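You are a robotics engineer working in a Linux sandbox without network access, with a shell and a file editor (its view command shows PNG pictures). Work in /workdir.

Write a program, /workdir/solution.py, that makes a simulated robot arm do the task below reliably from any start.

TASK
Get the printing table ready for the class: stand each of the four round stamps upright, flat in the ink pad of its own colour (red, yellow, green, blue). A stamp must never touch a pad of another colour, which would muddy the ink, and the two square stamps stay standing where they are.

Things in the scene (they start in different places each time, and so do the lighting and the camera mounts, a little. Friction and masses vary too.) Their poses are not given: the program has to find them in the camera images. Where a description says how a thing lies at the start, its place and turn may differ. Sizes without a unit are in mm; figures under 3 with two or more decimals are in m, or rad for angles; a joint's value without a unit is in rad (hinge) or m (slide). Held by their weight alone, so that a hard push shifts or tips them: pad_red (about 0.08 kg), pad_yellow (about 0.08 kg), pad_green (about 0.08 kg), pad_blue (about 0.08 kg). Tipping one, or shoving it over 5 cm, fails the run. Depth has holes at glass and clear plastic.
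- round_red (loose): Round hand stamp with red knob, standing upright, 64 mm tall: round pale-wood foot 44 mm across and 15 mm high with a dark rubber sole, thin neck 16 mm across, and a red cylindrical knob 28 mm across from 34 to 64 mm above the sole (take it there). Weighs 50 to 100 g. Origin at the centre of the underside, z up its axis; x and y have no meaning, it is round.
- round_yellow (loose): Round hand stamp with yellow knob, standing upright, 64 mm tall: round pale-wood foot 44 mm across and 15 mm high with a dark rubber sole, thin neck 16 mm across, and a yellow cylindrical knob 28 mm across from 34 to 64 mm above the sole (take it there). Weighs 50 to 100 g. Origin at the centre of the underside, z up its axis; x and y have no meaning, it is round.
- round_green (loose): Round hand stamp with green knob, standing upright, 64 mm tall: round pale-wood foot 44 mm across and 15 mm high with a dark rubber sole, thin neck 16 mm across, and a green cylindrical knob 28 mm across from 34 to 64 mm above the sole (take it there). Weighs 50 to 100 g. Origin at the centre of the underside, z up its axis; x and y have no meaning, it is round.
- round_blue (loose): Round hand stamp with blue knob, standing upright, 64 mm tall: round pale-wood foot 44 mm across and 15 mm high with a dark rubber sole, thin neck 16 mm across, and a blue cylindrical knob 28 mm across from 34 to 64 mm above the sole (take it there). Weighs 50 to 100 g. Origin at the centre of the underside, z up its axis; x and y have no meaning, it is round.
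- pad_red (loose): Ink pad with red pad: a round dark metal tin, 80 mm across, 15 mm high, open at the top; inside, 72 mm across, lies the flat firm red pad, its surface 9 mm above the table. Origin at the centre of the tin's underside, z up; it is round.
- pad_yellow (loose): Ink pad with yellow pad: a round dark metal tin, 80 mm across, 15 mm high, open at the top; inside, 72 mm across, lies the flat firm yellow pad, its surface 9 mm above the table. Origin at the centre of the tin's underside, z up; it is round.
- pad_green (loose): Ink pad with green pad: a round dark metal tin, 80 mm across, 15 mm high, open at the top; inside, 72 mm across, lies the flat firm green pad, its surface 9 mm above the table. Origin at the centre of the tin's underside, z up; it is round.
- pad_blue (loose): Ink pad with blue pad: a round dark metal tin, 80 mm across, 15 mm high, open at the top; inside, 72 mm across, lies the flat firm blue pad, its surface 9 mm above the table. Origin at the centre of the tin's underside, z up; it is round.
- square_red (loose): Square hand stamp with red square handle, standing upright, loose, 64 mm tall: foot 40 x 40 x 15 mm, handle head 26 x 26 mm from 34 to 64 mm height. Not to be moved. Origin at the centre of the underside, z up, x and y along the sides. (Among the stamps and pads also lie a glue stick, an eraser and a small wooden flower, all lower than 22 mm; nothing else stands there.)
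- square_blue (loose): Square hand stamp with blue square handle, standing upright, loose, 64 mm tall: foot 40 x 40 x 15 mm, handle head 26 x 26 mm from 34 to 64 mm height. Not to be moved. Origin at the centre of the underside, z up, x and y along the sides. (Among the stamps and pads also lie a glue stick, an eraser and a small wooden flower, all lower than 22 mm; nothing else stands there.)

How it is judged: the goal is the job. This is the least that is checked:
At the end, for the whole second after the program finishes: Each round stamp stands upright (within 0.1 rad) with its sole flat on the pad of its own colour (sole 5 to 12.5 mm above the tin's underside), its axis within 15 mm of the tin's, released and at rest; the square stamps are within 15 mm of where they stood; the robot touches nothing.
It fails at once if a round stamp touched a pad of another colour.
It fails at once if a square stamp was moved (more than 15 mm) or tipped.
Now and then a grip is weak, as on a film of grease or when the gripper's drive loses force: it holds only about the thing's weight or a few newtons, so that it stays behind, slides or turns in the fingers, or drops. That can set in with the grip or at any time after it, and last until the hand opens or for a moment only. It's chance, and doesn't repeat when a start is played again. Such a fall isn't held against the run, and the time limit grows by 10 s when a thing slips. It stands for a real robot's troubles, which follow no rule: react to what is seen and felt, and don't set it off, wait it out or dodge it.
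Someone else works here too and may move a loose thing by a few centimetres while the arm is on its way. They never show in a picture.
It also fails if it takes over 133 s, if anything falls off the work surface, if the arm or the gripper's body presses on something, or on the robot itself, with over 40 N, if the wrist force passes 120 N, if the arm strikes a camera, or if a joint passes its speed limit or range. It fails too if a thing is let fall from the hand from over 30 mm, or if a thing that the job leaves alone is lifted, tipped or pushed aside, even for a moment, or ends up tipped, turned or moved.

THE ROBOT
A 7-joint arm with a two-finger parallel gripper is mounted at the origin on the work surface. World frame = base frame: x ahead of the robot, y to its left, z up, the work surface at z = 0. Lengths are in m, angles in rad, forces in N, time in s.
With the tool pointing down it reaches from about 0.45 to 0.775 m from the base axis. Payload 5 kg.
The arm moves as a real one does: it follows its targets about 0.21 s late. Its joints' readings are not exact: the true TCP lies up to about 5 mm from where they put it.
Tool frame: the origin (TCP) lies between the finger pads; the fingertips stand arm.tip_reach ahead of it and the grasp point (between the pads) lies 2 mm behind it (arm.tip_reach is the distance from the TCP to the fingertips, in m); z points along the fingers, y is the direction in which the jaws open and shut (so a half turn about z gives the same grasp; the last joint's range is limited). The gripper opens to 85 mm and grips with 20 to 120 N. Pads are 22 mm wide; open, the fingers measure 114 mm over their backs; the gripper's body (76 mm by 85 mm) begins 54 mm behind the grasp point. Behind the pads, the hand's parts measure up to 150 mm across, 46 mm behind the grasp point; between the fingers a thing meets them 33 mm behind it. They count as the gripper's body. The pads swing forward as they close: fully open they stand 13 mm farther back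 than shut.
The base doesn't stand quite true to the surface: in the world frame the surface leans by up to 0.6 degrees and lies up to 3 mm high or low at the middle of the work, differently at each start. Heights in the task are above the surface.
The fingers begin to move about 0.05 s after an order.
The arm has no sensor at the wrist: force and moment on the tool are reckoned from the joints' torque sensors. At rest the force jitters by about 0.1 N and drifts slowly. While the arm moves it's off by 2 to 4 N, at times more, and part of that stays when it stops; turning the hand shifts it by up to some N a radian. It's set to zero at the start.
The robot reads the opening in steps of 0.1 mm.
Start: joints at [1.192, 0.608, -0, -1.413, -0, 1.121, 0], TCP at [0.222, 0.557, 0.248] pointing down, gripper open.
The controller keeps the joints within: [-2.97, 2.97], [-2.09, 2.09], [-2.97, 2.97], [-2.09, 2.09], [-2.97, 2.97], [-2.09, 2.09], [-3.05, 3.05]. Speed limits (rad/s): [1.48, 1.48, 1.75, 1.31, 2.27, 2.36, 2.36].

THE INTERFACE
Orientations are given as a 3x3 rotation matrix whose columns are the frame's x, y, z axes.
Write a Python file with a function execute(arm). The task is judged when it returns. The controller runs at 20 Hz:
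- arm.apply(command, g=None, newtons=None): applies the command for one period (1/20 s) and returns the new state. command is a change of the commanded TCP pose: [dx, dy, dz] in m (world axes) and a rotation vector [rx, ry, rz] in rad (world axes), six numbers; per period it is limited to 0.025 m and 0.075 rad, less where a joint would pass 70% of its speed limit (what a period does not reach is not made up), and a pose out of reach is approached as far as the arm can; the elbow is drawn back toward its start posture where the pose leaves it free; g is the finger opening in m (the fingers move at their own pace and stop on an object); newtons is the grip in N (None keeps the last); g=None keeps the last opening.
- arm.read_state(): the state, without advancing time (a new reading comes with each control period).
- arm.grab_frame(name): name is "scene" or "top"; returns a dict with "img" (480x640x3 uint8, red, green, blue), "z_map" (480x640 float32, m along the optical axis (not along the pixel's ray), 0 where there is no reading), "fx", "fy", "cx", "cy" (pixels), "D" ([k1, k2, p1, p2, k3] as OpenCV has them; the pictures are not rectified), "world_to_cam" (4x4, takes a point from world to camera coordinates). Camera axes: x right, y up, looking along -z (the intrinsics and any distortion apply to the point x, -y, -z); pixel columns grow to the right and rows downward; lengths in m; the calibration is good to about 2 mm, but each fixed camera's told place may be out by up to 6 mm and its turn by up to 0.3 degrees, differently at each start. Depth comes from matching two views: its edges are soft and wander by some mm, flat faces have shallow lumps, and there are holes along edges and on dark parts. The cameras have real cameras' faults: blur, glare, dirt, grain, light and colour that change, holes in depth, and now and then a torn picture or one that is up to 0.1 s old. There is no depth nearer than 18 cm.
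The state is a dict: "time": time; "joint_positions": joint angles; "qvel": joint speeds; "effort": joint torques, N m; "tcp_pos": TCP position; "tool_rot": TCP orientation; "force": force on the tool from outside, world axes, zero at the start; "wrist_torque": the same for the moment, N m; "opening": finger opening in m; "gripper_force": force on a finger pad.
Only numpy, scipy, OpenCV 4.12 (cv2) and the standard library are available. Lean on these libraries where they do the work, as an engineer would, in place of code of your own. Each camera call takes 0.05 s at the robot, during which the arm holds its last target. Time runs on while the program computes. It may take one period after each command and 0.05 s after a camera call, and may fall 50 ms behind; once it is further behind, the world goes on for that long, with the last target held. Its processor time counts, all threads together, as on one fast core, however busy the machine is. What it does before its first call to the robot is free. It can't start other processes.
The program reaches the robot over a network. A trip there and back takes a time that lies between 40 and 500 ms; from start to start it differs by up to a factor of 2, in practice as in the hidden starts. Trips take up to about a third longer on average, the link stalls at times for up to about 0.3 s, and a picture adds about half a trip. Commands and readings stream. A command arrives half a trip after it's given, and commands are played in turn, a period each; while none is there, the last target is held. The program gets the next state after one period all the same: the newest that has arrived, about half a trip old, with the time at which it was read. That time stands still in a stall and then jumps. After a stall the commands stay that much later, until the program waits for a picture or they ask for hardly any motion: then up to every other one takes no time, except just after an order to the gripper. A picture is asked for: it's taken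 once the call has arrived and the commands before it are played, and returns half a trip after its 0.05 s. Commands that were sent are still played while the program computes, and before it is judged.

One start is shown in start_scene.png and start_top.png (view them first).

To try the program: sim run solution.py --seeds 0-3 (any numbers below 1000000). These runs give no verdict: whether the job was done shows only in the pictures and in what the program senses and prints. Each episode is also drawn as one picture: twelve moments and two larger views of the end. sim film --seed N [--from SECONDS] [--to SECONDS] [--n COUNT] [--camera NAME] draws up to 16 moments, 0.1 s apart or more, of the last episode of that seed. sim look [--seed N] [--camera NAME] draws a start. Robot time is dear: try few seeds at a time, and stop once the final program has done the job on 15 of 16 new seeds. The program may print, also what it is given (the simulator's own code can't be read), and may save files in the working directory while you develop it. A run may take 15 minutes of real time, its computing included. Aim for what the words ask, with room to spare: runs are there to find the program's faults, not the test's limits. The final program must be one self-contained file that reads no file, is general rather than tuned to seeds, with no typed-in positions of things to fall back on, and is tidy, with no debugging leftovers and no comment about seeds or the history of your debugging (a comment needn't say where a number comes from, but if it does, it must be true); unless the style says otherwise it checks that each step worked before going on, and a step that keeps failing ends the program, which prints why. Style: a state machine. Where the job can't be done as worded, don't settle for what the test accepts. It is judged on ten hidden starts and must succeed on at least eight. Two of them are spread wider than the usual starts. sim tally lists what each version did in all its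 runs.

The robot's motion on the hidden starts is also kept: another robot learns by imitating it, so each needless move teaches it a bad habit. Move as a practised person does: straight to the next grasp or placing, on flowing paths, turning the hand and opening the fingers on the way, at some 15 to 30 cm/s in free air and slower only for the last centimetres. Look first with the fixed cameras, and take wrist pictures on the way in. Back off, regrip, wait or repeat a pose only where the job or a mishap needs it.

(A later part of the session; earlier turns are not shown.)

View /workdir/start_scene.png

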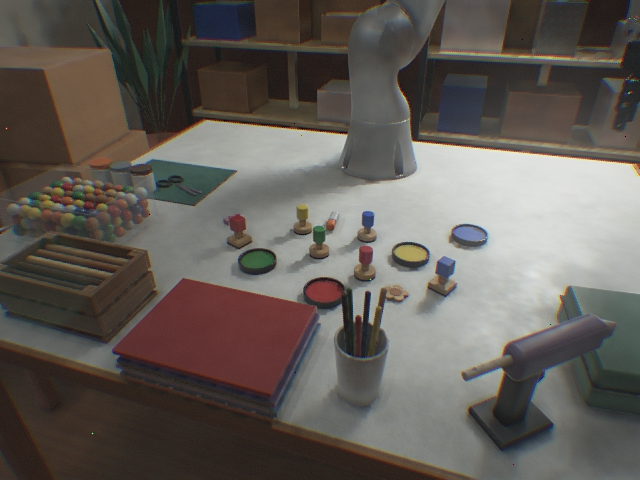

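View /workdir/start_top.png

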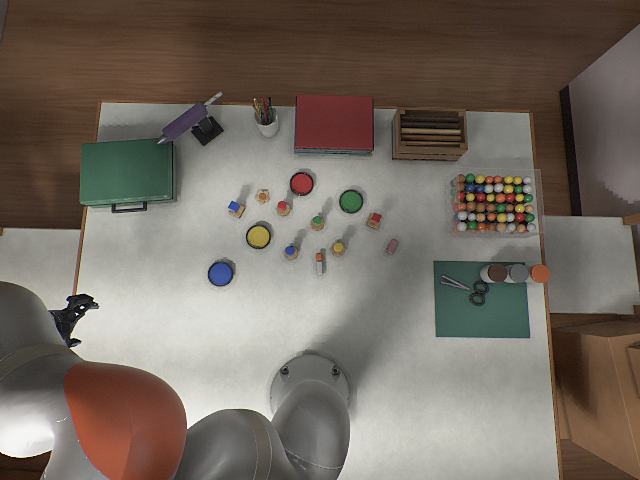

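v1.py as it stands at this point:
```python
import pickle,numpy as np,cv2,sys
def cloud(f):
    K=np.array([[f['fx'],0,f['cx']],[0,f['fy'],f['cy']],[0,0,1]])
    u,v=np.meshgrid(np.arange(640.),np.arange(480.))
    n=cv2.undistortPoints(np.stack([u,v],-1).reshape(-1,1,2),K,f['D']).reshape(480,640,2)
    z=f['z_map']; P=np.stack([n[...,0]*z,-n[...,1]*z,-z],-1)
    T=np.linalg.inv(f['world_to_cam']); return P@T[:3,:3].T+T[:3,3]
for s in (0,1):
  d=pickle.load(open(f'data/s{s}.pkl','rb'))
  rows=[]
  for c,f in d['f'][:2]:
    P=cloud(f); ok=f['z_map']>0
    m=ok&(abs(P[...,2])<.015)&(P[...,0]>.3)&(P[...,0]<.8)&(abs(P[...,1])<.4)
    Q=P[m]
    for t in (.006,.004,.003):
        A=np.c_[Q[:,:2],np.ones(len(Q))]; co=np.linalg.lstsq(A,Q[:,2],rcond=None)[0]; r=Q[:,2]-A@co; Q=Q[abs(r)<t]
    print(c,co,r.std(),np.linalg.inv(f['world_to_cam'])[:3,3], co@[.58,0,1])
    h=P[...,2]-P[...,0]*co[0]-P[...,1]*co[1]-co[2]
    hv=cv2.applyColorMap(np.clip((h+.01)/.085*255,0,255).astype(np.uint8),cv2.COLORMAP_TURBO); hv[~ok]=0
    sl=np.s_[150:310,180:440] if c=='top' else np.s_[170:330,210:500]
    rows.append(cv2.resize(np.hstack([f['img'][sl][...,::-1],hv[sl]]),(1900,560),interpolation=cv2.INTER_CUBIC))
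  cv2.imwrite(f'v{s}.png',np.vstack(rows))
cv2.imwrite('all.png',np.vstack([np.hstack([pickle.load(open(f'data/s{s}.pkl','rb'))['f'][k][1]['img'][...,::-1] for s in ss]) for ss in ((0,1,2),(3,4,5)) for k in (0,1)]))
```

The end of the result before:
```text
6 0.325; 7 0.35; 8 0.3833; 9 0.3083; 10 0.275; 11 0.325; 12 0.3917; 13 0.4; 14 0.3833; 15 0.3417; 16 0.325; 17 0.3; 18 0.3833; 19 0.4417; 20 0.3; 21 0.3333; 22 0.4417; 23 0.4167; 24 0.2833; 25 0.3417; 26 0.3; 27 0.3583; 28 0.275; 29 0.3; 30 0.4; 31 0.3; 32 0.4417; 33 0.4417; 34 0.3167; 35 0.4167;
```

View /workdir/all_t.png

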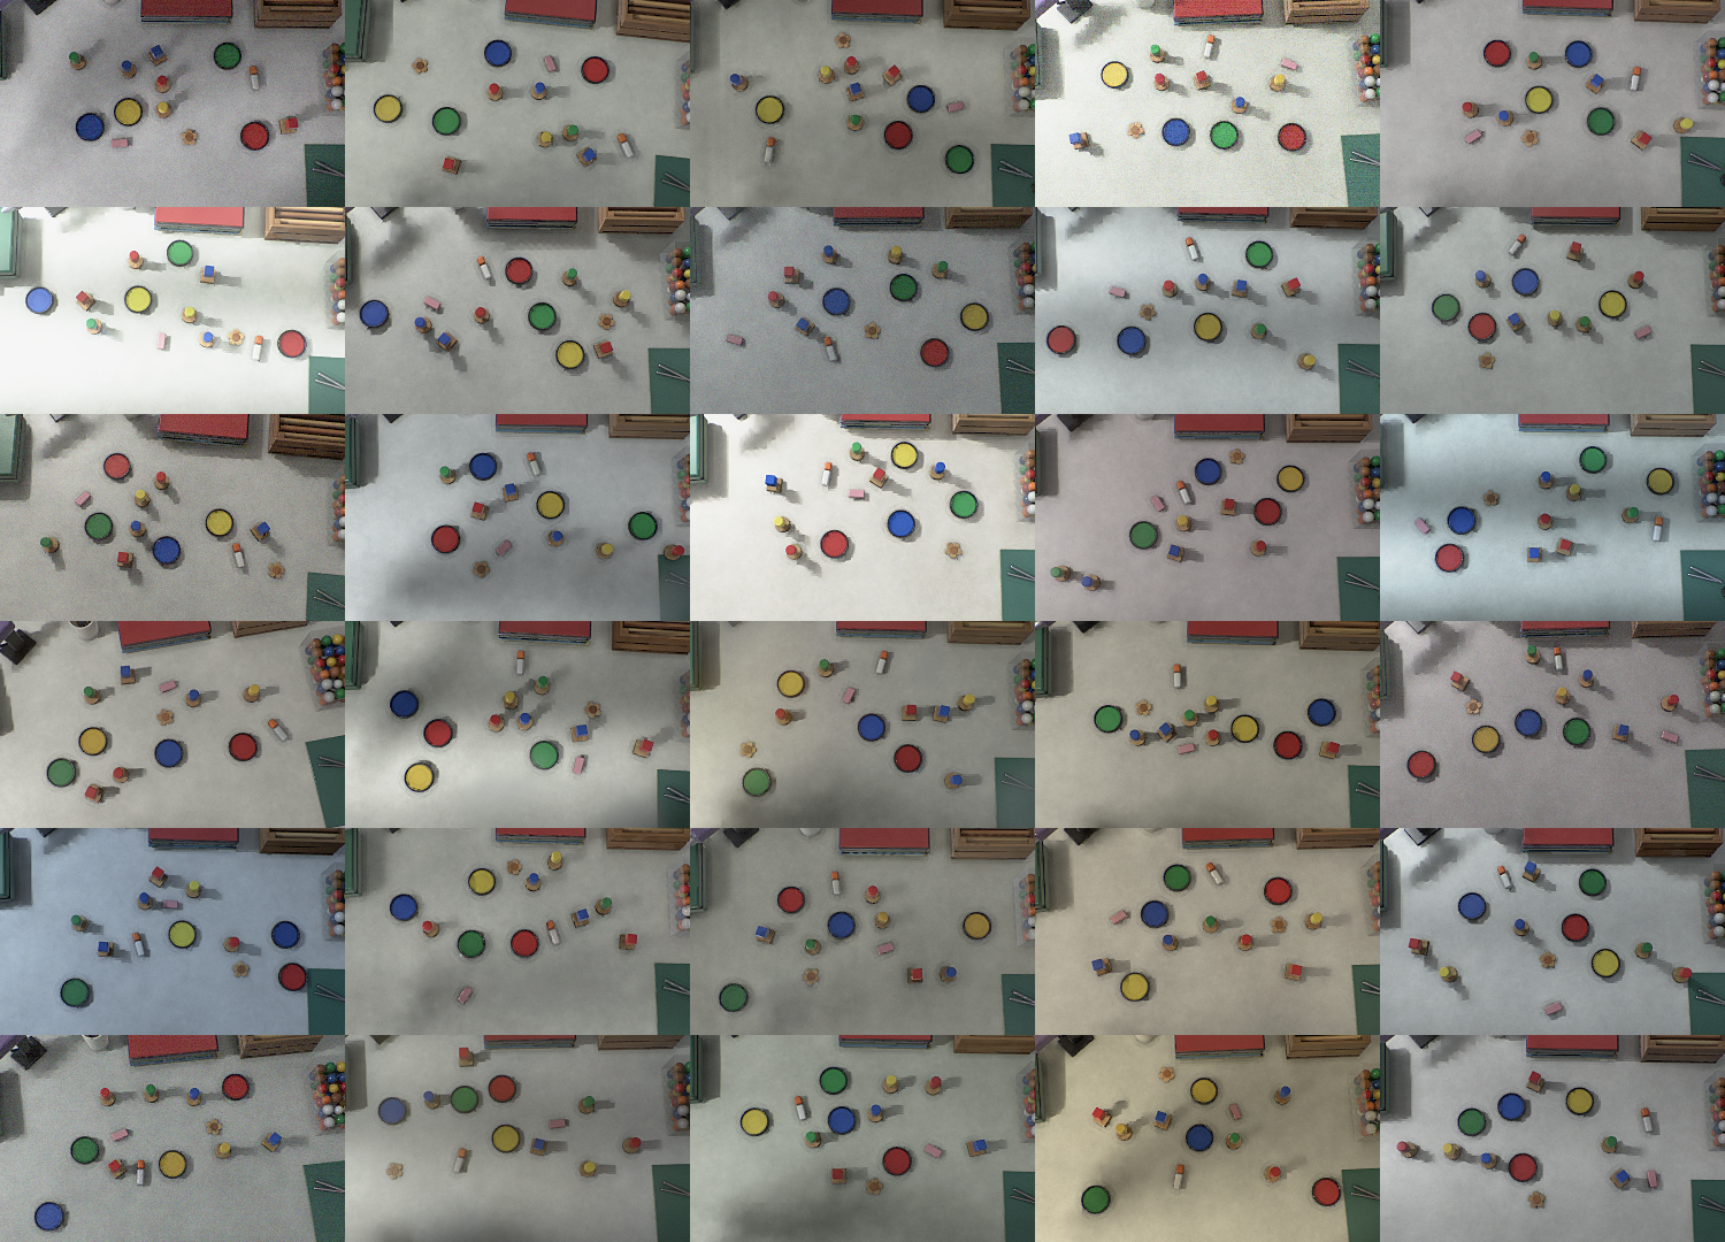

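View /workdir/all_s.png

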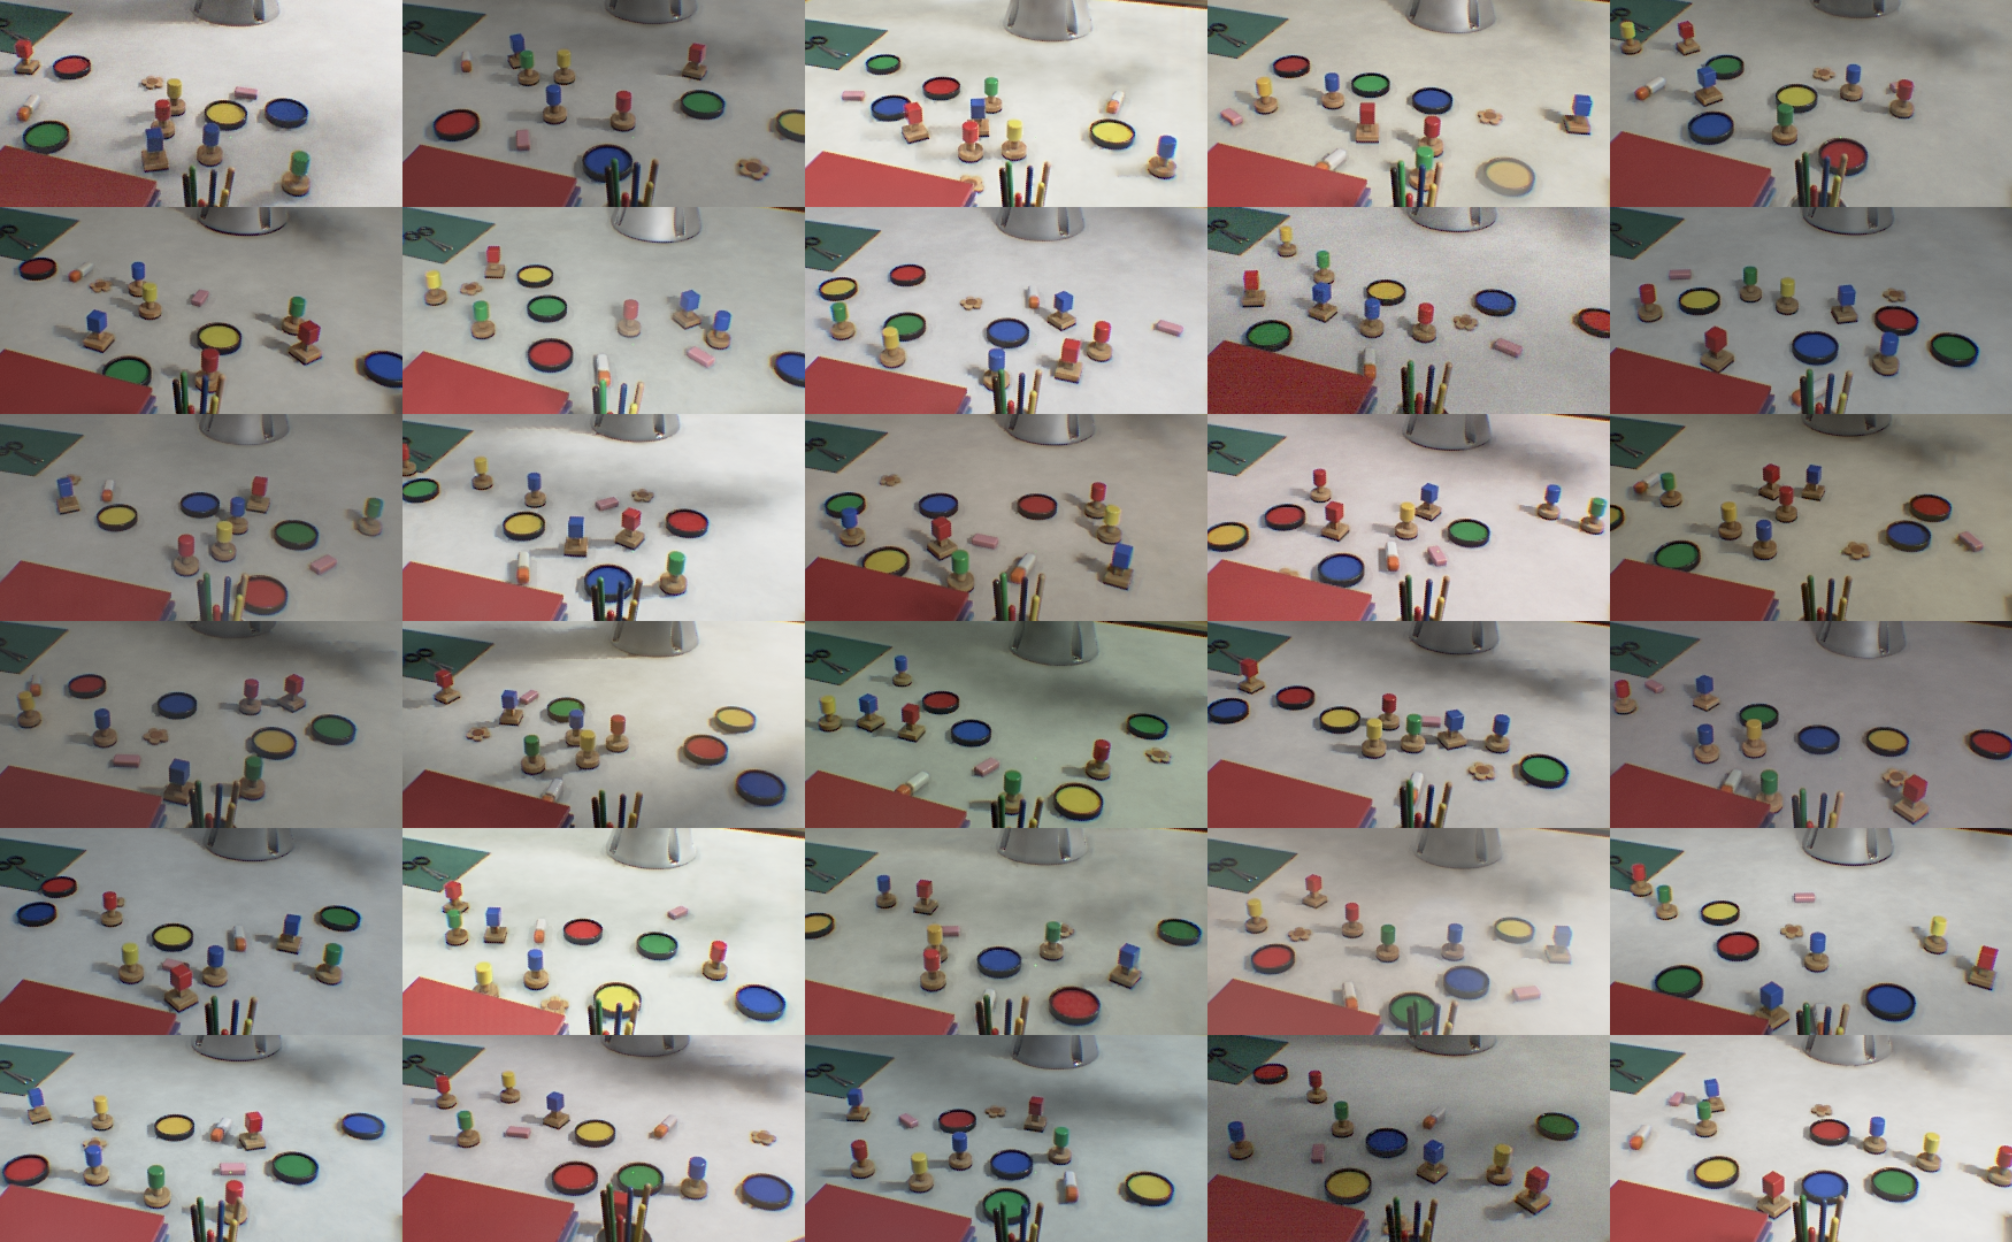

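```bash
cd /workdir; cat > vision.py <<'E'
import itertools
from dataclasses import dataclass, field, replace

import cv2
import numpy as np
from scipy import ndimage
from scipy.spatial.transform import Rotation

cv2.setNumThreads(1)

UP = np.array([0.0, 0.0, 1.0])

# The things (m). Heights are above the thing's underside.
HUES = {"red": 358.0, "yellow": 52.0, "green": 130.0, "blue": 222.0}
SQUARE_COLOURS = ("red", "blue")
STAMP_HEIGHT = 0.064
KNOB_CENTRE = 0.049
KNOB_WIDTH = 0.028
FOOT_RADIUS = 0.022
TIN_RADIUS = 0.040
INK_HEIGHT = 0.009
# Corner count, then prisms (corner radius, bottom, top) from the ground up.
SHAPES = {
    "round": (16, [(0.0222, 0, 0.003), (0.0222, 0.003, 0.015), (0.008, 0.015, 0.034), (0.0141, 0.034, 0.064)]),
    "square": (4, [(0.0283, 0, 0.003), (0.0283, 0.003, 0.015), (0.010, 0.015, 0.034), (0.0184, 0.034, 0.064)]),
    "pad": (20, [(0.0403, 0, 0.015), (0.0363, 0.009, 0.015)]),
}
WORK_CENTRE = np.array([0.6, 0.0, 0.0])


def unit(v):
    return v / np.linalg.norm(v)


def gap(a, b):
    """Horizontal distance between points (or arrays of points)."""
    return np.linalg.norm(np.asarray(a)[..., :2] - np.asarray(b)[..., :2], axis=-1)


def swing(a, b):
    """The smallest rotation that takes direction a to direction b."""
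    return Rotation.align_vectors([b], [a])[0].as_matrix()


def in_work_area(p):
    radius = np.hypot(p[..., 0], p[..., 1])
    return (radius > 0.36) & (radius < 0.83) & (p[..., 0] > 0.2)


@dataclass
class Thing:
    """A stamp or a pad, in the table frame (the world frame, with the seen surface at z = 0)."""
    kind: str
    colour: str
    pos: np.ndarray
    rot: np.ndarray = field(default_factory=lambda: np.eye(3))

    @property
    def axis(self):
        return self.rot[:, 2]

    @property
    def tilt(self):
        return float(np.arccos(np.clip(self.axis[2], -1, 1)))

    @property
    def mark(self):
        """Centre of the coloured part."""
        return self.pos + self.axis * (0.012 if self.kind == "pad" else KNOB_CENTRE)

    def moved(self, step):
        """A copy shifted by step[:3] and turned about its coloured part by step[3:]."""
        turn = cv2.Rodrigues(np.asarray(step[3:], float))[0]
        return replace(self, pos=self.mark + step[:3] + turn @ (self.pos - self.mark), rot=turn @ self.rot)

    def corners(self):
        """Corner points, indexed [prism, bottom or top, corner]."""
        return CORNERS[self.kind] @ self.rot.T + self.pos


def prism_corners(count, prisms):
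    angle = (np.arange(count) + 0.5) * 2 * np.pi / count
    return np.array([[np.c_[r * np.cos(angle), r * np.sin(angle), np.full(count, z)] for z in ends]
                     for r, *ends in prisms])


CORNERS = {kind: prism_corners(*shape) for kind, shape in SHAPES.items()}


class Camera:
    """A fixed camera, its pose corrected so that the surface it sees lies at z = 0."""

    def __init__(self, frame):
        self.matrix = np.array([[frame["fx"], 0, frame["cx"]], [0, frame["fy"], frame["cy"]], [0, 0, 1]])
        self.distortion = np.asarray(frame["D"], float)
        pose = np.linalg.inv(frame["world_to_cam"])
        rot, origin = pose[:3, :3] * [1, -1, -1], pose[:3, 3]
        rows, cols = frame["z_map"].shape
        lens, _ = cv2.initInverseRectificationMap(
            self.matrix, self.distortion, None, np.eye(3), (cols, rows), cv2.CV_32FC2)
        rays = np.dstack([lens, np.ones((rows, cols), np.float32)])

        points = (rays[::3, ::3] * frame["z_map"][::3, ::3, None]) @ rot.T + origin
        points = points[in_work_area(points) & (np.abs(points[..., 2]) < 0.03)]
        design = np.c_[points[:, :2] - WORK_CENTRE[:2], np.ones(len(points))]
        self.plane = np.array([0, 0, np.median(points[:, 2])])  # slope in x, slope in y, height
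        for band in (0.01, 0.005, 0.004, 0.004):
            near = np.abs(points[:, 2] - design @ self.plane) < band
            self.plane = np.linalg.lstsq(design[near], points[near, 2], rcond=None)[0]

        level = swing(unit(np.r_[-self.plane[:2], 1]), UP)
        self.rot = level @ rot
        self.origin = level @ (origin - WORK_CENTRE - self.plane[2] * UP) + WORK_CENTRE
        self.rays = cv2.transform(rays, self.rot)
        on_table = self.origin - self.rays * (self.origin[2] / np.minimum(self.rays[..., 2:], -1e-3))
        self.work_pixels = in_work_area(on_table) & (np.abs(on_table[..., 1]) < 0.6)
        x, y, w, h = cv2.boundingRect(self.work_pixels.astype(np.uint8))
        self.window = np.s_[max(y - 30, 0):y + h, x:x + w]

    def project(self, points):
        local = (points - self.origin) @ self.rot
        xy = local[..., :2] / local[..., 2:]
        k1, k2, p1, p2, k3 = self.distortion
        r2 = (xy ** 2).sum(-1, keepdims=True)
        xy = xy * (1 + r2 * (k1 + r2 * (k2 + r2 * k3)) + 2 * (xy @ [p2, p1])[..., None]) + r2 * [p2, p1]
        return xy * self.matrix.diagonal()[:2] + self.matrix[:2, 2]

    def depth_of(self, points):
        return (points - self.origin) @ self.rot[:, 2]


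def colour_match(rgb, colour):
    """How surely (0 to 1) each white-balanced pixel has this colour."""
    hsv = cv2.cvtColor(rgb, cv2.COLOR_RGB2HSV)
    off = np.abs(hsv[..., 0] - HUES[colour])
    off = np.minimum(off, 360 - off)
    width = 17 if colour in ("red", "yellow") else 28
    return np.clip((width - off) / 7, 0, 1) * np.clip((hsv[..., 1] - 0.08) / 0.12, 0, 1)


def coverage(outline, pixels):
    """Share of each pixel that the convex hull of these image points covers."""
    hull = outline[cv2.convexHull(outline.astype(np.float32), returnPoints=False)[:, 0]]
    edges = np.concatenate([hull[1:], hull[:1]]) - hull
    normals = edges[:, ::-1] * [1, -1] / (np.hypot(*edges.T)[:, None] + 1e-12)
    lines = np.c_[normals, -(normals * hull).sum(1)].astype(np.float32)
    return np.clip(0.5 - (lines @ pixels).max(0), 0, 1)


class View:
    """One picture: white-balanced colour, depth and height above the table."""

    def __init__(self, camera, frame):
        self.camera = camera
        self.depth = frame["z_map"]
        self.valid = self.depth > 0
        self.height = camera.rays[..., 2] * self.depth + np.float32(camera.origin[2])
        table = (camera.work_pixels & (np.abs(self.height) < 0.005))[::4, ::4]
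        white = np.median(frame["img"][::4, ::4][table], axis=0) if table.any() else np.full(3, 128)
        self.rgb = cv2.transform(frame["img"].astype(np.float32), np.diag(1 / np.maximum(white, 1)))
        self.smooth = cv2.GaussianBlur(self.rgb, (5, 5), 0.9)

    def spots(self, colour, lowest, highest, size, level=None):
        """Patches of a colour in a band of heights, about this size, the clearest first.

        They are placed at the given level, or without one where the depth puts them."""
        camera, window = self.camera, self.camera.window
        height, valid = self.height[window], self.valid[window]
        plausible = np.where(valid, (height > lowest) & (height < highest), np.float32(0.6))
        evidence = colour_match(self.smooth[window], colour) * plausible
        span = int(size * camera.matrix[0, 0] / camera.depth_of(WORK_CENTRE) * 0.5) | 1
        response = cv2.blur(cv2.blur(evidence, (span, span)), (span, span))
        response -= cv2.blur(evidence, (5 * span, 5 * span))
        peaks = (response > 0.15) & (response >= cv2.dilate(response, np.ones((2 * span + 1,) * 2, np.uint8)))
        found = []
        for row, col in np.argwhere(peaks)[np.argsort(-response[peaks])]:
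            around = np.s_[max(row - 2, 0):row + 3, max(col - 2, 0):col + 3]
            z = level
            if z is None:
                z = np.median(height[around][valid[around]]) if valid[around].any() else KNOB_CENTRE
            ray = camera.rays[window][row, col]
            point = camera.origin + ray * (z - camera.origin[2]) / ray[2]
            if in_work_area(point) and all(gap(point, other) > size / 2 for other in found):
                found.append(point)
        return found


class Patch:
    """The pixels around a thing in one view, to compare with a drawing of it."""

    def __init__(self, view, thing, neighbours=(), hidden=(), margin=5):
        self.view, self.camera = view, view.camera
        corners = thing.corners().reshape(-1, 3)
        outline = self.camera.project(corners)
        limit = np.array(view.depth.shape[::-1])
        low = np.clip(outline.min(0).astype(int) - margin, 0, limit - 8)
        high = np.clip(outline.max(0).astype(int) + margin + 2, low + 8, limit)
        self.box = np.s_[low[1]:high[1], low[0]:high[0]]
        rows, cols = np.mgrid[self.box]
        self.shape = rows.shape
        self.pixels = np.array([cols.ravel(), rows.ravel(), np.ones(rows.size)], np.float32)
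        rgb = view.rgb[self.box].reshape(-1, 3)
        self.values = rgb - 0.6 * rgb.mean(1, keepdims=True)  # shadows count for less than colour

        valid = view.valid[self.box]
        in_front = valid & (view.depth[self.box] < self.camera.depth_of(corners).min() - 0.012)
        in_front |= valid & (view.height[self.box] > corners[:, 2].max() + 0.018)
        in_front = ndimage.binary_dilation(in_front, iterations=3, mask=~valid)
        self.visible = ~ndimage.binary_dilation(in_front).ravel()
        for solid in hidden:
            self.visible &= coverage(self.camera.project(solid), self.pixels) == 0

        backdrop = [self.pixels[2:], (self.pixels[:2] - self.pixels[:2].mean(1, keepdims=True)) / 20]
        for other in neighbours:
            extent = self.camera.project(other.corners().reshape(-1, 3))
            if (extent.max(0) > low).all() and (extent.min(0) < high).all():
                backdrop.append(self.draw(other)[0])
        self.backdrop = np.concatenate(backdrop)

    def draw(self, thing):
        """Layers that add up to the thing's faces, the share left uncovered, and its coloured part."""
        corners = thing.corners()
        outline = self.camera.project(corners)
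        if thing.kind == "pad":
            tin = coverage(outline[0].reshape(-1, 2), self.pixels)
            ink = np.minimum(*(coverage(ring, self.pixels) for ring in outline[1]))
            return np.array([tin - ink, ink]), 1 - tin, ink
        from_above = (self.camera.origin - thing.mark) @ thing.axis > 0
        end = int(from_above)
        along = outline[-1, 1].mean(0) - outline[0, 0].mean(0)
        across = unit(np.array([-along[1], along[0] + 1e-6]))
        sideways = across.astype(np.float32) @ self.pixels[:2]
        layers, free = [], self.pixels[2]
        for part in (3, 2, 1, 0) if from_above else (0, 1, 2, 3):
            body = coverage(outline[part].reshape(-1, 2), self.pixels)
            if part == 0 and from_above:
                body = np.maximum(body - (1 - free), 0)
            else:
                body = body * free
            layers.append(body)
            if part in (1, 3):
                face = coverage(outline[part, end], self.pixels) * free
                ring = outline[part, end] @ across
                if thing.kind == "square":
                    shade = sideways - float(ring[gap(corners[part, end], self.camera.origin).argmin()])
                else:
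                    shade = (sideways - float(ring.mean())) / float(np.ptp(ring))
                layers += [face, (body - face) * np.clip(shade, -0.5, 0.5)]
            if part == 3:
                knob = body
            free = free - body
        return np.array(layers), free, knob

    def residual(self, thing, weight):
        """What is left of the picture after the best colouring of the drawing is taken off."""
        layers, free, _ = self.draw(thing)
        basis = np.concatenate([layers, self.backdrop * free]).T.reshape(*self.shape, -1)
        basis = cv2.GaussianBlur(basis, (5, 5), 0.8).reshape(free.size, -1).astype(float)
        weighted = basis.T * weight
        colours = np.linalg.solve(weighted @ basis + 1e-2 * np.eye(basis.shape[1]), weighted @ self.values)
        return self.values - basis @ colours

    def agreement(self, thing):
        """How well (0 to 1) the colour fills the part that should have it and stops at its edge,
        and the share of that part that is in sight."""
        part = self.draw(thing)[2].reshape(self.shape) > 0.5
        outside = ndimage.distance_transform_edt(~part).ravel()
        inner = ndimage.binary_erosion(part).ravel()
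        seen, ring = inner & self.visible, (outside > 2) & (outside < 4.5) & self.visible
        if seen.sum() < 8 or not ring.any():
            return 0.0, 0.0
        rgb = self.view.smooth[self.box]
        match = colour_match(rgb, thing.colour).ravel()
        strength = match * np.ptp(rgb, axis=2).ravel()
        spill = strength[ring].mean() / (strength[seen].mean() + 1e-6)
        score = match[seen].mean() * max(1 - spill, 0)
        heights = self.view.height[self.box].ravel()[seen & self.view.valid[self.box].ravel()]
        if len(heights) > 5:
            score *= np.clip((0.026 - abs(np.median(heights) - thing.mark[2] - 0.003)) / 0.01, 0, 1)
        return float(score), seen.sum() / inner.sum()


SLIDE, SLIDE_AND_TURN, SHIFT, TUMBLE = (0, 1), (0, 1, 5), (0, 1, 2), (0, 1, 2, 3, 4)
FIT_UNITS = np.diag([0.001, 0.001, 0.001, 0.03, 0.03, 0.05])


def fit(patches, thing, freedom=SLIDE, rounds=8):
    """Robust Gauss-Newton fit of a thing's pose to pictures. Returns the thing and its misfit."""
    units = FIT_UNITS[list(freedom)]
    weights = [patch.visible.astype(float) for patch in patches]

    def residuals(pose):
        return np.concatenate([(patch.residual(pose, w) * np.sqrt(w)[:, None]).ravel()
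                               for patch, w in zip(patches, weights)])

    for _ in range(rounds):
        base = residuals(thing)
        slopes = np.array([(residuals(thing.moved(0.3 * u)) - base) / 0.3 for u in units])
        step = -1.4 * np.linalg.solve(slopes @ slopes.T + 1e-5 * np.eye(len(units)), slopes @ base)
        thing = thing.moved(np.clip(step, -6, 6) @ units)
        errors = [(patch.residual(thing, w) ** 2).sum(1) / 0.08 ** 2 for patch, w in zip(patches, weights)]
        weights = [patch.visible / (1 + e) for patch, e in zip(patches, errors)]
        if np.abs(step).max() < 0.25:
            break
    return thing, sum(np.log1p(e[patch.visible]).sum() for patch, e in zip(patches, errors))
E
cat > t1.py <<'E'
import os; os.environ['OPENBLAS_NUM_THREADS']='1'
from vision import *
import pickle,time,sys
np.set_printoptions(precision=1,suppress=True)
for s in map(int,sys.argv[1:]):
    d=pickle.load(open(f'data/s{s}.pkl','rb'))
    t=time.time(); cams=[Camera(f) for c,f in d['f'][:2]]; t1=time.time()
    V=[View(c,f[1]) for c,f in zip(cams,d['f'])]; print('seed',s,t1-t,time.time()-t1,[c.plane*1e3 for c in cams])
    for kind in('pad','round'):
      for col in HUES:
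        for n,v in zip('ts',V):
            t=time.time()
            sp=v.spots(col,-.004,.022,.07,.012) if kind=='pad' else v.spots(col,.03,.08,.028,.049)
            ts=time.time()-t
            for p in sp[:4]:
                t=time.time()
                th=Thing(kind,col,p*[1,1,0]); P=Patch(v,th); th,m=fit([P],th); a=P.agreement(th); tt=time.time()-t
                ms=min(fit([P],replace(th,kind='square').moved(np.r_[0,0,0,0,0,y]),SLIDE_AND_TURN)[1] for y in(0,.8)) if kind!='pad' else 0
                print(kind,col,n,p[:2]*1e3,th.pos[:2]*1e3,'a %.2f vis %.2f m %.0f sq %.0f'%(*a,m,ms),'ms %.0f %.0f'%(ts*1e3,tt*1e3))
E
python3 t1.py 0 2 9
```

```text
seed 0 0.13484430313110352 0.005845069885253906 [array([-3.5,  5.4,  4.2]), array([-4.9,  7.9,  8.8])]
pad red t [688.2  -2.5] [691.1  -3.7] a 1.00 vis 1.00 m 475 sq 0 ms 8 5
pad red s [683.4  -1. ] [685.1  -3.5] a 0.95 vis 0.96 m 734 sq 0 ms 3 5
pad red s [ 529.3 -533.1] [ 529.  -540.6] a 0.43 vis 1.00 m 1440 sq 0 ms 3 8
pad red s [ 589.4 -238.9] [ 593.  -234.5] a 0.19 vis 1.00 m 521 sq 0 ms 3 10
pad yellow t [598.1  63.9] [597.7  64.7] a 0.94 vis 1.00 m 335 sq 0 ms 1 4
pad yellow s [590.7  64.1] [591.3  65.2] a 1.00 vis 1.00 m 1204 sq 0 ms 2 3
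pad green t [464.1 188.2] [465.3 188.5] a 1.00 vis 1.00 m 432 sq 0 ms 1 4
pad green s [458.5 189. ] [459.  188.1] a 1.00 vis 1.00 m 755 sq 0 ms 2 3
pad blue t [571.7 -51.5] [573.3 -51.3] a 1.00 vis 1.00 m 397 sq 0 ms 1 4
pad blue t [776.9  25.8] [795.6  26.6] a 0.44 vis 0.26 m 614 sq 0 ms 1 8
pad blue s [575.4 -51.4] [566.9 -51.1] a 0.96 vis 1.00 m 787 sq 0 ms 2 7
pad blue s [ 353.2 -544.9] [ 335.7 -516.8] a 0.00 vis 1.00 m 768 sq 0 ms 2 8
pad blue s [468.7 224.7] [468.6 257.9] a 0.00 vis 1.00 m 2658 sq 0 ms 2 10
pad blue s [812.4  64.3] [812.7  41.8] a 0.43 vis 0.20 m 620 sq 0 ms 2 12
round red t [ 677.9 -136.8] [ 677.2 -138.1] a 1.00 vis 1.00 m 331 sq 272 ms 2 4
round red t [681.  225.6] [678.9 224.3] a 1.00 vis 1.00 m 311 sq 354 ms 2 5
round red t [ 624.7 -530.7] [ 622.7 -527.3] a 0.55 vis 0.68 m 869 sq 867 ms 2 6
round red t [ 793.6 -174.5] [ 796.8 -170.9] a 0.59 vis 1.00 m 762 sq 741 ms 2 8
round red s [ 666. -139.] [ 670.5 -137.5] a 0.89 vis 1.00 m 796 sq 673 ms 3 9
round red s [666.2 222.3] [673.5 223.9] a 0.81 vis 1.00 m 1360 sq 1551 ms 3 15
round red s [767.3  50.3] [764.8  44.9] a 0.14 vis 0.81 m 1243 sq 1210 ms 3 15
round red s [ 576.6 -570.2] [ 576.4 -560.9] a 0.00 vis 0.00 m 751 sq 719 ms 3 14
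round yellow t [ 467.8 -262.4] [ 467.7 -263.5] a 1.00 vis 1.00 m 240 sq 267 ms 1 4
round yellow t [ 628.8 -496.1] [ 620.9 -493.9] a 0.39 vis 0.41 m 789 sq 797 ms 1 13
round yellow t [ 557.7 -589.3] [ 555.3 -588.3] a 0.37 vis 0.44 m 661 sq 677 ms 1 6
round yellow t [ 575.8 -515.5] [ 579.7 -515.8] a 0.28 vis 0.69 m 457 sq 451 ms 1 10
round yellow s [ 458.7 -269.6] [ 460.9 -266.3] a 0.99 vis 1.00 m 747 sq 827 ms 2 6
round yellow s [ 509.3 -629.8] [ 494.4 -635. ] a 0.00 vis 0.00 m 137 sq 135 ms 2 15
round yellow s [ 573.6 -534.2] [ 585.  -525.9] a 0.14 vis 0.45 m 976 sq 958 ms 2 15
round yellow s [ 619.7 -448.4] [ 610.8 -451. ] a 0.18 vis 1.00 m 1116 sq 1113 ms 2 16
round green t [ 531.2 -491.6] [ 529.1 -483.1] a 0.62 vis 0.16 m 454 sq 444 ms 1 13
round green t [438.   10.6] [435.6  10. ] a 0.31 vis 1.00 m 88 sq 98 ms 1 9
round green t [632.  487.6] [632.2 483. ] a 0.08 vis 0.75 m 337 sq 323 ms 1 14
round green t [ 643.4 -446.5] [ 647.8 -447.1] a 0.23 vis 0.85 m 436 sq 436 ms 1 12
round green s [424.2  11.4] [427.1   8.9] a 0.86 vis 1.00 m 367 sq 444 ms 2 8
round green s [579.6 541.9] [589.4 538.1] a 0.17 vis 0.11 m 454 sq 437 ms 2 19
round green s [ 665.3 -428.1] [ 657.4 -444.1] a 0.43 vis 1.00 m 559 sq 576 ms 2 16
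round green s [624.7 488.7] [597.3 486.3] a 0.01 vis 0.84 m 416 sq 345 ms 2 19
round blue t [ 422.5 -341.7] [ 423.4 -339.4] a 1.00 vis 1.00 m 361 sq 294 ms 2 6
round blue t [ 658.8 -499.4] [ 665.1 -508.1] a 0.72 vis 0.75 m 838 sq 805 ms 2 14
round blue t [505.5  98.6] [506.2  97.7] a 0.59 vis 1.00 m 102 sq 108 ms 2 6
round blue t [ 759.7 -137.3] [ 761.8 -137.1] a 0.17 vis 1.00 m 704 sq 654 ms 2 6
round blue s [493.8  98.1] [499.   96.9] a 0.90 vis 1.00 m 592 sq 777 ms 3 11
round blue s [ 413.9 -344.1] [ 416.5 -338.6] a 0.91 vis 1.00 m 728 sq 716 ms 3 12
round blue s [ 609.3 -548.4] [ 612.1 -543.1] a 0.00 vis 0.23 m 1081 sq 1054 ms 3 12
round blue s [ 359.9 -634.9] [ 360.9 -633.8] a 0.20 vis 0.20 m 451 sq 435 ms 3 8
seed 2 0.13602089881896973 0.006729602813720703 [array([2.5, 6. , 4.4]), array([ 1. , 11.2, -4.5])]
pad red t [ 464.2 -234.8] [ 465.7 -237.2] a 1.00 vis 1.00 m 855 sq 0 ms 2 5
pad red t [628.9 135.1] [621.4 129.5] a 0.24 vis 1.00 m 611 sq 0 ms 2 9
pad red s [ 463.4 -228.5] [ 459.4 -234. ] a 0.99 vis 1.00 m 842 sq 0 ms 3 4
pad red s [623.5 137. ] [634.2 135.5] a 0.48 vis 0.76 m 1225 sq 0 ms 3 11
pad red s [ 531.9 -522. ] [ 528.2 -526. ] a 0.46 vis 1.00 m 1252 sq 0 ms 3 4
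pad yellow t [443.6 152.6] [443.5 153.6] a 1.00 vis 1.00 m 951 sq 0 ms 2 3
pad yellow s [437.7 155.1] [437.8 157.6] a 0.99 vis 0.99 m 594 sq 0 ms 2 4
pad green t [ 435.4 -348.4] [ 435.9 -348.8] a 0.99 vis 1.00 m 929 sq 0 ms 1 4
pad green s [ 430.7 -344.3] [ 430.5 -344. ] a 1.00 vis 1.00 m 961 sq 0 ms 3 4
pad blue t [678.3 -22.8] [681.1 -24.4] a 1.00 vis 1.00 m 726 sq 0 ms 2 4
pad blue s [678.8 -17.7] [675.3 -20.7] a 1.00 vis 1.00 m 561 sq 0 ms 2 4
pad blue s [ 356.1 -540.2] [ 342.7 -513.1] a 0.00 vis 1.00 m 620 sq 0 ms 2 8
pad blue s [ 465.  -364.5] [ 456.7 -350.2] a 0.11 vis 1.00 m 1261 sq 0 ms 2 9
pad blue s [797.1  70.5] [794.7  90.7] a 0.04 vis 0.60 m 595 sq 0 ms 2 12
round red t [ 486.1 -145.6] [ 483.8 -144. ] a 0.98 vis 1.00 m 427 sq 392 ms 2 11
round red t [558.4 135.3] [556.1 133.6] a 0.94 vis 1.00 m 442 sq 482 ms 2 7
round red t [ 628.9 -529.8] [ 625.  -528.5] a 0.60 vis 0.62 m 692 sq 678 ms 2 8
round red t [ 793.  -175.5] [ 793.4 -173.2] a 0.52 vis 1.00 m 805 sq 769 ms 2 4
round red s [ 472.7 -140.7] [ 475.9 -140.1] a 0.97 vis 1.00 m 977 sq 767 ms 2 5
round red s [543.6 136.2] [548.1 136.3] a 0.88 vis 1.00 m 1314 sq 1511 ms 2 7
round red s [ 577.5 -563.3] [ 585.8 -547.5] a 0.00 vis 0.00 m 632 sq 614 ms 2 15
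round red s [770.4  54.3] [778.  52.] a 0.60 vis 0.65 m 1199 sq 1020 ms 2 17
round yellow t [436.9 253.4] [436.9 252. ] a 0.95 vis 1.00 m 432 sq 462 ms 1 6
round yellow t [ 564.  -593.1] [ 559.4 -589.7] a 0.40 vis 0.48 m 607 sq 613 ms 1 8
round yellow t [ 628.9 -496.5] [ 624.6 -492.8] a 0.76 vis 0.40 m 600 sq 600 ms 1 6
round yellow t [ 575.5 -516. ] [ 573.1 -515.1] a 0.34 vis 0.41 m 464 sq 456 ms 1 13
round yellow s [423.4 255.2] [431.7 254.5] a 0.96 vis 1.00 m 574 sq 643 ms 2 18
round yellow s [604.1 465.9] [596.4 468.6] a 0.00 vis 0.60 m 1219 sq 1137 ms 2 18
round yellow s [ 518.  -623.8] [ 500.3 -625.5] a 0.00 vis 0.00 m 130 sq 117 ms 2 15
round yellow s [ 580.7 -524.1] [ 581.7 -526.3] a 0.19 vis 0.41 m 886 sq 870 ms 2 10
round green t [ 400.3 -175.2] [ 400.3 -171.7] a 0.87 vis 1.00 m 373 sq 421 ms 2 8
round green t [615.6 483.1] [625.5 478.9] a 0.12 vis 0.97 m 709 sq 695 ms 2 14
round green t [ 543.9 -496.7] [ 557.8 -497.1] a 0.09 vis 0.71 m 600 sq 595 ms 2 11
round green t [604.4 562.9] [605.3 568.6] a 0.09 vis 0.78 m 923 sq 920 ms 2 14
round green s [ 390.7 -167.1] [ 392.8 -169.1] a 0.76 vis 1.00 m 198 sq 240 ms 2 7
round green s [587.9 481.2] [594.4 474.1] a 0.09 vis 0.25 m 842 sq 785 ms 2 17
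round green s [ 670.8 -423.7] [ 659.9 -441.8] a 0.46 vis 0.99 m 460 sq 476 ms 2 15
round green s [575.9 549.2] [588.5 551.5] a 0.41 vis 0.08 m 501 sq 480 ms 2 17
round blue t [ 596.1 -257.2] [ 595.  -257.7] a 0.99 vis 1.00 m 504 sq 489 ms 1 4
round blue t [571.2 -21.9] [567.8 -23.6] a 0.97 vis 1.00 m 478 sq 505 ms 1 10
round blue t [ 660.2 -495.8] [ 660.3 -495.8] a 0.61 vis 0.57 m 631 sq 574 ms 1 3
round blue t [ 562.1 -450.9] [ 555.  -448.5] a 0.31 vis 0.77 m 430 sq 430 ms 1 10
round blue s [ 586.5 -259.1] [ 589.3 -255.1] a 0.99 vis 1.00 m 1035 sq 954 ms 2 9
round blue s [556.  -21.7] [560.8 -20.4] a 0.95 vis 1.00 m 491 sq 673 ms 2 9
round blue s [ 423.7 -647.1] [ 426.6 -647.5] a 0.49 vis 0.76 m 439 sq 403 ms 2 13
round blue s [ 390.5 -606.4] [ 400.9 -596.1] a 0.40 vis 1.00 m 704 sq 713 ms 2 13
seed 9 0.12083792686462402 0.0036704540252685547 [array([-7.2, -5.3, -7.3]), array([-7.1, -0. , -3.8])]
pad red t [ 426.6 -248.4] [ 427.2 -249.5] a 1.00 vis 1.00 m 806 sq 0 ms 2 5
pad red t [ 615.3 -466.8] [ 616.3 -487. ] a 0.62 vis 0.18 m 412 sq 0 ms 2 6
pad red s [ 417.6 -244.1] [ 417.8 -248.8] a 0.98 vis 1.00 m 462 sq 0 ms 3 5
pad red s [ 524.8 -532. ] [ 527.  -540.1] a 0.45 vis 1.00 m 1547 sq 0 ms 3 9
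pad yellow t [635.7 249.4] [634.1 249.4] a 1.00 vis 1.00 m 676 sq 0 ms 1 4
pad yellow s [620. 247.] [622.4 249.9] a 0.78 vis 1.00 m 671 sq 0 ms 2 6
pad green t [442.2 -58.4] [442.1 -59.1] a 1.00 vis 1.00 m 758 sq 0 ms 1 3
pad green s [432.9 -58.5] [432.9 -58. ] a 1.00 vis 1.00 m 432 sq 0 ms 2 4
pad green s [ 619.6 -481.7] [ 605.7 -500.7] a 0.14 vis 1.00 m 1018 sq 0 ms 2 9
pad blue t [458.4  76.9] [456.9  75.7] a 1.00 vis 1.00 m 739 sq 0 ms 1 4
pad blue s [451.1  82.5] [447.2  76.1] a 0.91 vis 1.00 m 535 sq 0 ms 2 6
pad blue s [ 358.4 -540.3] [ 373.1 -499.5] a 0.00 vis 1.00 m 878 sq 0 ms 2 9
pad blue s [642.6 287. ] [660.7 299.2] a 0.06 vis 1.00 m 1881 sq 0 ms 2 12
round red t [602.2  -1.4] [602.   -3.2] a 0.96 vis 1.00 m 453 sq 455 ms 2 11
round red t [601.1 114.8] [601.2 112.8] a 0.98 vis 1.00 m 394 sq 422 ms 2 8
round red t [799.8  54. ] [803.   50.4] a 0.58 vis 1.00 m 822 sq 798 ms 2 6
round red t [ 799.5 -173.8] [ 798.3 -173.2] a 0.53 vis 1.00 m 869 sq 851 ms 2 9
round red s [591.  112.3] [591.  112.9] a 0.95 vis 1.00 m 1266 sq 1225 ms 2 5
round red s [582.3  -4.7] [590.4  -3.3] a 1.00 vis 1.00 m 1062 sq 964 ms 2 12
round red s [ 573.2 -581.1] [ 569.5 -569.2] a 0.00 vis 0.00 m 830 sq 822 ms 2 16
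round red s [765.9  53. ] [761.1  46.4] a 0.38 vis 0.80 m 959 sq 818 ms 2 18
round yellow t [ 588.4 -220.2] [ 585.1 -220.5] a 0.92 vis 1.00 m 474 sq 489 ms 1 10
round yellow t [ 633.  -495.8] [ 626.3 -494.3] a 0.32 vis 0.52 m 630 sq 628 ms 1 14
round yellow t [ 570.8 -592. ] [ 572.4 -583.3] a 0.32 vis 0.75 m 639 sq 625 ms 1 14
round yellow t [ 577.8 -514.6] [ 576.9 -513.9] a 0.43 vis 0.54 m 565 sq 557 ms 1 8
round yellow s [ 565.9 -222.1] [ 572.6 -219.2] a 0.80 vis 1.00 m 964 sq 1004 ms 2 11
round yellow s [ 507.8 -627.7] [ 517.  -611.5] a 0.00 vis 0.00 m 156 sq 127 ms 2 14
round yellow s [ 571.2 -531.7] [ 576.2 -531.8] a 0.23 vis 0.42 m 1069 sq 1058 ms 2 15
round yellow s [ 355.  -688.9] [ 355.1 -695.6] a 0.06 vis 0.28 m 245 sq 227 ms 2 15
round green t [690.3 126.2] [688.5 123.7] a 0.86 vis 1.00 m 401 sq 433 ms 1 9
round green t [ 538.7 -496.3] [ 540.1 -495. ] a 0.70 vis 0.37 m 712 sq 691 ms 1 6
round green t [ 645.6 -447.9] [ 649.7 -449.7] a 0.56 vis 0.76 m 434 sq 437 ms 1 9
round green t [624.9 462.7] [626.1 464.2] a 0.18 vis 0.73 m 511 sq 503 ms 1 6
round green s [665.9 123.8] [675.5 124.9] a 0.91 vis 0.66 m 1093 sq 1123 ms 2 18
round green s [ 672.3 -423.9] [ 658.1 -445. ] a 0.56 vis 0.97 m 515 sq 518 ms 2 17
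round green s [ 473.1 -534.7] [ 476.1 -526.3] a 0.07 vis 0.52 m 1119 sq 1105 ms 2 14
round blue t [446.2 350.9] [444.6 347.2] a 0.94 vis 1.00 m 520 sq 499 ms 2 11
round blue t [ 527.6 -106.7] [ 524.8 -105.4] a 0.95 vis 1.00 m 494 sq 519 ms 2 9
round blue t [ 560.8 -450.5] [ 557.3 -451.4] a 0.46 vis 0.70 m 509 sq 510 ms 2 9
round blue t [ 669.9 -444.3] [ 666.7 -446. ] a 0.27 vis 0.83 m 409 sq 409 ms 2 14
round blue s [ 513.  -105.1] [ 512.5 -106. ] a 1.00 vis 1.00 m 564 sq 665 ms 3 5
round blue s [426.5 349.9] [431.9 347.1] a 0.94 vis 1.00 m 1044 sq 884 ms 3 9
round blue s [ 368.4 -621.7] [ 384.4 -611.7] a 0.60 vis 0.58 m 593 sq 583 ms 3 16
round blue s [ 548.9 -457.2] [ 543.5 -462.8] a 0.52 vis 1.00 m 1264 sq 1291 ms 3 15
```

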